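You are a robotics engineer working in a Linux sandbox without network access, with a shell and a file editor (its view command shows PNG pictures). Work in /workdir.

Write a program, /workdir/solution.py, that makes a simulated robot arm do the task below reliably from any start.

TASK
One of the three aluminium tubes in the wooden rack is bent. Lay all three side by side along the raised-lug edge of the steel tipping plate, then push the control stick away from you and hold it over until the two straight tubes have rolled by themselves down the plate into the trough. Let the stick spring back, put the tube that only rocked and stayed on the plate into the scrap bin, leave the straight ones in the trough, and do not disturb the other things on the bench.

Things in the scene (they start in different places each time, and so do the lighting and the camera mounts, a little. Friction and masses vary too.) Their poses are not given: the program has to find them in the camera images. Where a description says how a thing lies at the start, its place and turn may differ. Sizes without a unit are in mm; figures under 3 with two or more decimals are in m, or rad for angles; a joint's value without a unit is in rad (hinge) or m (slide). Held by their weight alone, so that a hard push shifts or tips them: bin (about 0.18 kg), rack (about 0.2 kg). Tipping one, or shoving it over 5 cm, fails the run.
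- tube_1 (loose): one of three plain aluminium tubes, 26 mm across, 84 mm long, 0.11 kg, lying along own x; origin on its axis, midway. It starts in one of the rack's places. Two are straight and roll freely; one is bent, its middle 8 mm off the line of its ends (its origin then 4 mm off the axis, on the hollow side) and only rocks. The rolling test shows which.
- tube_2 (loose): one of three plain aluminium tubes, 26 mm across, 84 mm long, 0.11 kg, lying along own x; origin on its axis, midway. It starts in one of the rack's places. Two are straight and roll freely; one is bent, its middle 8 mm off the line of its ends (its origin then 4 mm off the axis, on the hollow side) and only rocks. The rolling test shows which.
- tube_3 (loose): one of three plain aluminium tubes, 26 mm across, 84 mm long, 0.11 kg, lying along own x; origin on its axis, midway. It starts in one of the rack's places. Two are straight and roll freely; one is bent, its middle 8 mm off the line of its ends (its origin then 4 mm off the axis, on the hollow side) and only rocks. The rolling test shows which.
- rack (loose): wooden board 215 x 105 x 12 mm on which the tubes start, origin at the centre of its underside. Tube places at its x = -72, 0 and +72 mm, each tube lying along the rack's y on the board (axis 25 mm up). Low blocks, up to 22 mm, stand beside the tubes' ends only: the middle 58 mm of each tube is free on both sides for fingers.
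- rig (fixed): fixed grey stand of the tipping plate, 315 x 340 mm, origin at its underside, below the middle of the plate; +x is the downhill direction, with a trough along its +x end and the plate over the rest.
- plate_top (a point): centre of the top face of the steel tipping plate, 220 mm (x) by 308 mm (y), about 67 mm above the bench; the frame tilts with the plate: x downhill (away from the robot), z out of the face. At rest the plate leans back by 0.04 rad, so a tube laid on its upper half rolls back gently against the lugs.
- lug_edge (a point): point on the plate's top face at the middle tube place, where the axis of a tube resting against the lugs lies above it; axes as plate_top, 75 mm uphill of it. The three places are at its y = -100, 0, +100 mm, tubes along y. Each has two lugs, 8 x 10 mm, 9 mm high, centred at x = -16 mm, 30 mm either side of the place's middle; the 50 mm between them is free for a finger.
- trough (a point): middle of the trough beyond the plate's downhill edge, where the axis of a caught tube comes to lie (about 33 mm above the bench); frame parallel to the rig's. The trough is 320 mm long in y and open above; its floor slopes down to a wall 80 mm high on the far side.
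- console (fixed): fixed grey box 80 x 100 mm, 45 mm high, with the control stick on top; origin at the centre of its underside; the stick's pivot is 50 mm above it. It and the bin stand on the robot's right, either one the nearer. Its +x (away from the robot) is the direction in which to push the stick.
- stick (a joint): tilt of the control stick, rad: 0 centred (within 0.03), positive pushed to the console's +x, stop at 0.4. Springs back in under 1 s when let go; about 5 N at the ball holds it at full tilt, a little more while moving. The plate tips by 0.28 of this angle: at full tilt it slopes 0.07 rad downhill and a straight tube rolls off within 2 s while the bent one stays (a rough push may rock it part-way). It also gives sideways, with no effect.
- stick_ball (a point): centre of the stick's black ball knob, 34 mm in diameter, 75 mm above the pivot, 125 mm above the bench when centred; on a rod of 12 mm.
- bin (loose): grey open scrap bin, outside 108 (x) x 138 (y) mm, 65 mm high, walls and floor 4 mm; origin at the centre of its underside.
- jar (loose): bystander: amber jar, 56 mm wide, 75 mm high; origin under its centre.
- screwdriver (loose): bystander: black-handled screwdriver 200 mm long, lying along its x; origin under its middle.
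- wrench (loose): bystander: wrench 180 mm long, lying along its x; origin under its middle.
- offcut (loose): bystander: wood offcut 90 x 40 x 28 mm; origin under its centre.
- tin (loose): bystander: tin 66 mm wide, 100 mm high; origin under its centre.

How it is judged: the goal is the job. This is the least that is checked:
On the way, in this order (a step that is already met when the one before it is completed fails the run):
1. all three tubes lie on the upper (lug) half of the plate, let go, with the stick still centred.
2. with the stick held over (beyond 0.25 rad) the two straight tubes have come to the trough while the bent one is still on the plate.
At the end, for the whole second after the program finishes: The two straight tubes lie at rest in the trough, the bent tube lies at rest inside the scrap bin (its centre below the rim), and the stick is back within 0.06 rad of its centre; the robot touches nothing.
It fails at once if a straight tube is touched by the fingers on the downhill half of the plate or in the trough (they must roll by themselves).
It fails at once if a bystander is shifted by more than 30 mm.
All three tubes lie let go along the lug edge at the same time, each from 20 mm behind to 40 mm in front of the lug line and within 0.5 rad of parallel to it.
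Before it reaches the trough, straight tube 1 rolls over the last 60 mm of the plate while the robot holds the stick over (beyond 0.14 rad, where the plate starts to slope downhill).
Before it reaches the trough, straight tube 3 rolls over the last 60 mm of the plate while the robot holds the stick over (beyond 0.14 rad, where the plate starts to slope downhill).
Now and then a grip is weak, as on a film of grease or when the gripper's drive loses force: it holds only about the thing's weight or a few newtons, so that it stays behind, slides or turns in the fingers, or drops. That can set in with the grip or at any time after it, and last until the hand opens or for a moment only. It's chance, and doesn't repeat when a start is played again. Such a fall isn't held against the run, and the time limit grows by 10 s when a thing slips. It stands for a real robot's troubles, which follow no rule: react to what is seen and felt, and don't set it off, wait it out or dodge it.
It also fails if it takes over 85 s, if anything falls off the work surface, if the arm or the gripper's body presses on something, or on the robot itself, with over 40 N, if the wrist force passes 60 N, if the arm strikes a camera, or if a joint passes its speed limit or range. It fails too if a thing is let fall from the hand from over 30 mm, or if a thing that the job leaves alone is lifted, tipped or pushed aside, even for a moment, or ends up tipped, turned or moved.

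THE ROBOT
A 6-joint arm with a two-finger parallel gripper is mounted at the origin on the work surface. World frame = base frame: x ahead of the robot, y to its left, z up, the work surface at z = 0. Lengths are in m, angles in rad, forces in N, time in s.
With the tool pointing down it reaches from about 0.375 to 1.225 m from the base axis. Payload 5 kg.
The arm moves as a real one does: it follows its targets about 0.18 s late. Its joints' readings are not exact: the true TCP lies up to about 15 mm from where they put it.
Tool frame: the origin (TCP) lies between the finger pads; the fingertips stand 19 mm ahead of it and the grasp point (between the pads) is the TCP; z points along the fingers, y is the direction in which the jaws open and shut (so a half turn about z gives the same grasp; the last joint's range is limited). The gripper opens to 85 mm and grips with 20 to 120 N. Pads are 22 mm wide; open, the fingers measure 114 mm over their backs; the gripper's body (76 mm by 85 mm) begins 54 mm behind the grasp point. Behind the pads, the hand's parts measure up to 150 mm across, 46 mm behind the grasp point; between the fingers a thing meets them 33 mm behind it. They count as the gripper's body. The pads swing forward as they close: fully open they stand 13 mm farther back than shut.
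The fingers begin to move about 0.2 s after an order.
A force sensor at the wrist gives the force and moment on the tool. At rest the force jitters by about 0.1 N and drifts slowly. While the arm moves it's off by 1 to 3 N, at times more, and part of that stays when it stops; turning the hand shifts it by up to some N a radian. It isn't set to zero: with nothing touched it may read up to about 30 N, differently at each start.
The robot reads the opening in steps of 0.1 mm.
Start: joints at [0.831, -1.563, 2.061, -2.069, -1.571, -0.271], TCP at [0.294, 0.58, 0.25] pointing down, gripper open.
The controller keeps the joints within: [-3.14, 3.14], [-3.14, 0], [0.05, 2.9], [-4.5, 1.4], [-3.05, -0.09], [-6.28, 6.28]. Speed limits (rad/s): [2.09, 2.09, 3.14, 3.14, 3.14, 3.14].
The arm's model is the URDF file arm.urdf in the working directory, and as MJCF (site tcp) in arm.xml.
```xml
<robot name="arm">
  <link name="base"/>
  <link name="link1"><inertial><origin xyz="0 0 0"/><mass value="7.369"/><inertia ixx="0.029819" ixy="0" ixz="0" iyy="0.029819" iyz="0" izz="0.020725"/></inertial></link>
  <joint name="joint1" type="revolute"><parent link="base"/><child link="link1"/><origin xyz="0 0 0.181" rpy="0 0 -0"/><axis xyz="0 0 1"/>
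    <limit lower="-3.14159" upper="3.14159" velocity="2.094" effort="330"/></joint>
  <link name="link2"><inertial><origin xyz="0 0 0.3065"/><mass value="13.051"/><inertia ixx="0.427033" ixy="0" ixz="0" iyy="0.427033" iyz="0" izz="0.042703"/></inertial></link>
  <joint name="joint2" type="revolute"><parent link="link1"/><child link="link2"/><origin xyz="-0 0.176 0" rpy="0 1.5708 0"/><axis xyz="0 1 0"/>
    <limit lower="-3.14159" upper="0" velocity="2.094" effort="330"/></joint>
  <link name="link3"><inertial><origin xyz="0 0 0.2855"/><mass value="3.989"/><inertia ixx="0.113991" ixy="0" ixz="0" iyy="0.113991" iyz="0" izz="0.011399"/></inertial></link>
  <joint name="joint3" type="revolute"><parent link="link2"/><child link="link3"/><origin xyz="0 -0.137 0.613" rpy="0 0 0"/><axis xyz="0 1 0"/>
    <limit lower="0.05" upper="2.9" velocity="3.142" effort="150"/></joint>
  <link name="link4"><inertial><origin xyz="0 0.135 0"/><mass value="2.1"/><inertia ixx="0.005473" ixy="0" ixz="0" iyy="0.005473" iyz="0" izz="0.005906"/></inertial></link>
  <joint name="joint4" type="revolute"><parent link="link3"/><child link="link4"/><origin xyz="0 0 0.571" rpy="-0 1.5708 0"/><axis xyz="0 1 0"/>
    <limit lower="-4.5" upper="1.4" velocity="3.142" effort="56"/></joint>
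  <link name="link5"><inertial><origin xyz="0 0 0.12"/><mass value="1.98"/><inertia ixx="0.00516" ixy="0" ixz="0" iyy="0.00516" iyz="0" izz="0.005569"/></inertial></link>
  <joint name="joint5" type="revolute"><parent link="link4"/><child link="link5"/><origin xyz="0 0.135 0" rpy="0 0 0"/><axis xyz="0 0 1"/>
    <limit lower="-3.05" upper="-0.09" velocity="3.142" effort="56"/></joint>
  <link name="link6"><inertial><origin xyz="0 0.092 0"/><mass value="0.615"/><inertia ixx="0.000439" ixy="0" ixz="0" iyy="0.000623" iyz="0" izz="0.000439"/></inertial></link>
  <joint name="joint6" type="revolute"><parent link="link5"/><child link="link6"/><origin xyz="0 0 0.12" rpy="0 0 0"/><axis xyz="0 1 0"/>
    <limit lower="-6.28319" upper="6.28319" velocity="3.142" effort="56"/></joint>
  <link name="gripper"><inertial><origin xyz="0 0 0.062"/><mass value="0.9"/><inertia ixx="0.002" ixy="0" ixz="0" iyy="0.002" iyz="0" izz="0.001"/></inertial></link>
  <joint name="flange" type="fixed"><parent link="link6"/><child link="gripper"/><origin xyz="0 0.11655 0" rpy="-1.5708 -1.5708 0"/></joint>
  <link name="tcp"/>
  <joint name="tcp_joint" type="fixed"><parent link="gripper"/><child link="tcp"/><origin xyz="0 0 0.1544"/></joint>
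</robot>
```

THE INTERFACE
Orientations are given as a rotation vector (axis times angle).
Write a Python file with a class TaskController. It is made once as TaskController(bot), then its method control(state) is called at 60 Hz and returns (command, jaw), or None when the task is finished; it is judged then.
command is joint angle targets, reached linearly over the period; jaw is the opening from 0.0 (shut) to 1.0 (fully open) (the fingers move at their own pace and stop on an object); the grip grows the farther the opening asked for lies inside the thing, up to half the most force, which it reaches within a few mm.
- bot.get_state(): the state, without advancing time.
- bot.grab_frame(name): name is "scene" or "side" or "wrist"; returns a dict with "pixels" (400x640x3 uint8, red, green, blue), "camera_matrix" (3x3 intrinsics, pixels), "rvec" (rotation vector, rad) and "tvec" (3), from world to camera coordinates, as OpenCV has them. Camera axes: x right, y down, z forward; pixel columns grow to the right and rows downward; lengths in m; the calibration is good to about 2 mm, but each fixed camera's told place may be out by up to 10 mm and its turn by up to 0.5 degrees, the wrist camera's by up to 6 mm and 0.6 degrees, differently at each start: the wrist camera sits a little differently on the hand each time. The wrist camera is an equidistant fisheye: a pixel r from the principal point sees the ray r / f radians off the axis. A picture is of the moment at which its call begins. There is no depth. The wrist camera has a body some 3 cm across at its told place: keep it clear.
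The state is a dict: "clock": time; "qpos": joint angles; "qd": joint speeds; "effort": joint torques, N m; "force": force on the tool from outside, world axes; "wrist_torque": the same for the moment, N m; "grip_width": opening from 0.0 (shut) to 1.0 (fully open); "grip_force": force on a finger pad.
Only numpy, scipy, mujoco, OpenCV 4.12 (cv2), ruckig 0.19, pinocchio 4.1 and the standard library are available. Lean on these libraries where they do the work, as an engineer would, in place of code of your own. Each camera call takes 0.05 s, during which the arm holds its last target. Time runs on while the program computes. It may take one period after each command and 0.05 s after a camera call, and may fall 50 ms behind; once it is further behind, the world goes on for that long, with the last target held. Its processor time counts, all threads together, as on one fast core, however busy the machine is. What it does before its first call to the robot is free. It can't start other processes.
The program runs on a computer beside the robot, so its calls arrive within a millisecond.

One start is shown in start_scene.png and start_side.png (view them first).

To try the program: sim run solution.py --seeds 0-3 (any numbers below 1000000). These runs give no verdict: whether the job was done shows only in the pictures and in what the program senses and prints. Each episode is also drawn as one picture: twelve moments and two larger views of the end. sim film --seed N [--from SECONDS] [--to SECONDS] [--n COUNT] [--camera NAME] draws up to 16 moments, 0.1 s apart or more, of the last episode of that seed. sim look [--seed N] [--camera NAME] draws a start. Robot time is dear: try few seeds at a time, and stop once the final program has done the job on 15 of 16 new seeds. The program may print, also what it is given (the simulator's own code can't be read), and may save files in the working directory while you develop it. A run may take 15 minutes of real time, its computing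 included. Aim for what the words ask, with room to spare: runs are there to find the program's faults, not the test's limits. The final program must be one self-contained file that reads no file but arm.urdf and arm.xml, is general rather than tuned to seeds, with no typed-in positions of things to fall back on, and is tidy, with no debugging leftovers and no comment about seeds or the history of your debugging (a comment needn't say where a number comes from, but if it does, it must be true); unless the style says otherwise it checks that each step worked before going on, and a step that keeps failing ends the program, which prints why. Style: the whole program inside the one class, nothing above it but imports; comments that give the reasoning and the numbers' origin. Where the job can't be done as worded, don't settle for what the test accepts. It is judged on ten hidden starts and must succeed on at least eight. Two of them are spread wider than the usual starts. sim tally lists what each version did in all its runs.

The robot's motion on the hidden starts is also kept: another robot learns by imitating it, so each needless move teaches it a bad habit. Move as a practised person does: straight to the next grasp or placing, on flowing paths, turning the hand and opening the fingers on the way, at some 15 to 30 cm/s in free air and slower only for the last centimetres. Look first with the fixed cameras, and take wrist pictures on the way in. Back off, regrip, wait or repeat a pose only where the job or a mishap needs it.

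View /workdir/start_scene.png

View /workdir/start_side.png

```bash
cd /workdir; ls -la; cat arm.xml; sim --help; nproc; python -V
```

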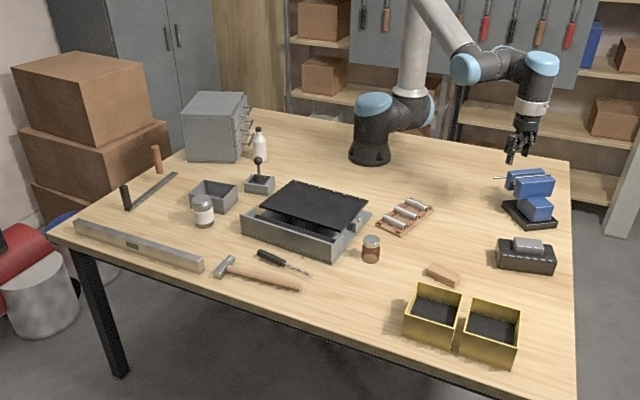

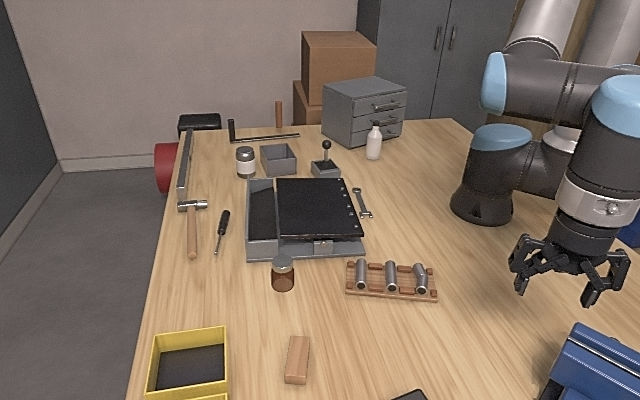

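```text
total 780
drwxr-xr-x  3 agent agent   4096 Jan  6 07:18 .
drwxr-xr-x 23 root  root    4096 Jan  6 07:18 ..
-rw-r--r--  1 agent agent   2861 Jan  1  1970 arm.urdf
-rw-r--r--  1 agent agent   1916 Jan  1  1970 arm.xml
drwxr-xr-x  2 agent agent   4096 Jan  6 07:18 pics
-rw-r--r--  1 agent agent 390437 Jan  1  1970 start_scene.png
-rw-r--r--  1 agent agent 385010 Jan  1  1970 start_side.png
<mujoco model="arm">
  <compiler angle="radian" eulerseq="XYZ"/>
  <worldbody>
    <body name="link1" pos="0 0 0.181" euler="0 0 -0">
      <joint name="joint1" axis="0 0 1" range="-3.14159 3.14159" armature="7.38"/>
      <inertial pos="0 0 0" mass="7.369" fullinertia="0.029819 0.029819 0.020725 0 0 0"/>
      <body name="link2" pos="-0 0.176 0" euler="0 1.5708 0">
        <joint name="joint2" axis="0 1 0" range="-3.14159 0" armature="7.38"/>
        <inertial pos="0 0 0.3065" mass="13.051" fullinertia="0.427033 0.427033 0.042703 0 0 0"/>
        <body name="link3" pos="0 -0.137 0.613" euler="0 0 0">
          <joint name="joint3" axis="0 1 0" range="0.05 2.9" armature="2.77"/>
          <inertial pos="0 0 0.2855" mass="3.989" fullinertia="0.113991 0.113991 0.011399 0 0 0"/>
          <body name="link4" pos="0 0 0.571" euler="-0 1.5708 0">
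            <joint name="joint4" axis="0 1 0" range="-4.5 1.4" armature="0.847"/>
            <inertial pos="0 0.135 0" mass="2.1" fullinertia="0.005473 0.005473 0.005906 0 0 0"/>
            <body name="link5" pos="0 0.135 0" euler="0 0 0">
              <joint name="joint5" axis="0 0 1" range="-3.05 -0.09" armature="0.839"/>
              <inertial pos="0 0 0.12" mass="1.98" fullinertia="0.00516 0.00516 0.005569 0 0 0"/>
              <body name="link6" pos="0 0 0.12" euler="0 0 0">
                <joint name="joint6" axis="0 1 0" range="-6.28319 6.28319" armature="0.833"/>
                <inertial pos="0 0.092 0" mass="0.615" fullinertia="0.000439 0.000623 0.000439 0 0 0"/>
                <body name="gripper" pos="0 0.11655 0" euler="-1.5708 -1.5708 0">
                  <inertial pos="0 0 0.062" mass="0.9" diaginertia="0.002 0.002 0.001"/>
                  <site name="tcp" pos="0 0 0.1544"/>
                </body>
              </body>
            </body>
          </body>
        </body>
      </body>
    </body>
  </worldbody>
</mujoco>usage: sim [-h] {run,look,film,tally} ...

positional arguments:
  {run,look,film,tally}

options:
  -h, --help            show this help message and exit
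4
Python 3.13.15
```

```bash
cd /workdir; for c in run look film tally; do sim $c --help; done; ls pics; sim look --seed 1; sim look --seed 1 --camera wrist; python -c "import PIL, matplotlib"
```

```text
usage: sim run [-h] [--seeds SEEDS] [--film] program

positional arguments:
  program

options:
  -h, --help     show this help message and exit
  --seeds SEEDS
  --film
usage: sim look [-h] [--seed SEED] [--camera CAMERA]

options:
  -h, --help       show this help message and exit
  --seed SEED
  --camera CAMERA
usage: sim film [-h] [--seed SEED] [--from START] [--to STOP] [--n N]
                [--camera CAMERA]

options:
  -h, --help       show this help message and exit
  --seed SEED
  --from START
  --to STOP
  --n N
  --camera CAMERA
usage: sim tally [-h] [program]

positional arguments:
  program

options:
  -h, --help  show this help message and exit
picture: /workdir/pics/look_1.png
picture: /workdir/pics/look_2.png
Traceback (most recent call last):
  File "<string>", line 1, in <module>
    import PIL, matplotlib
ModuleNotFoundError: No module named 'matplotlib'
```

View /workdir/pics/look_1.png

View /workdir/pics/look_2.png

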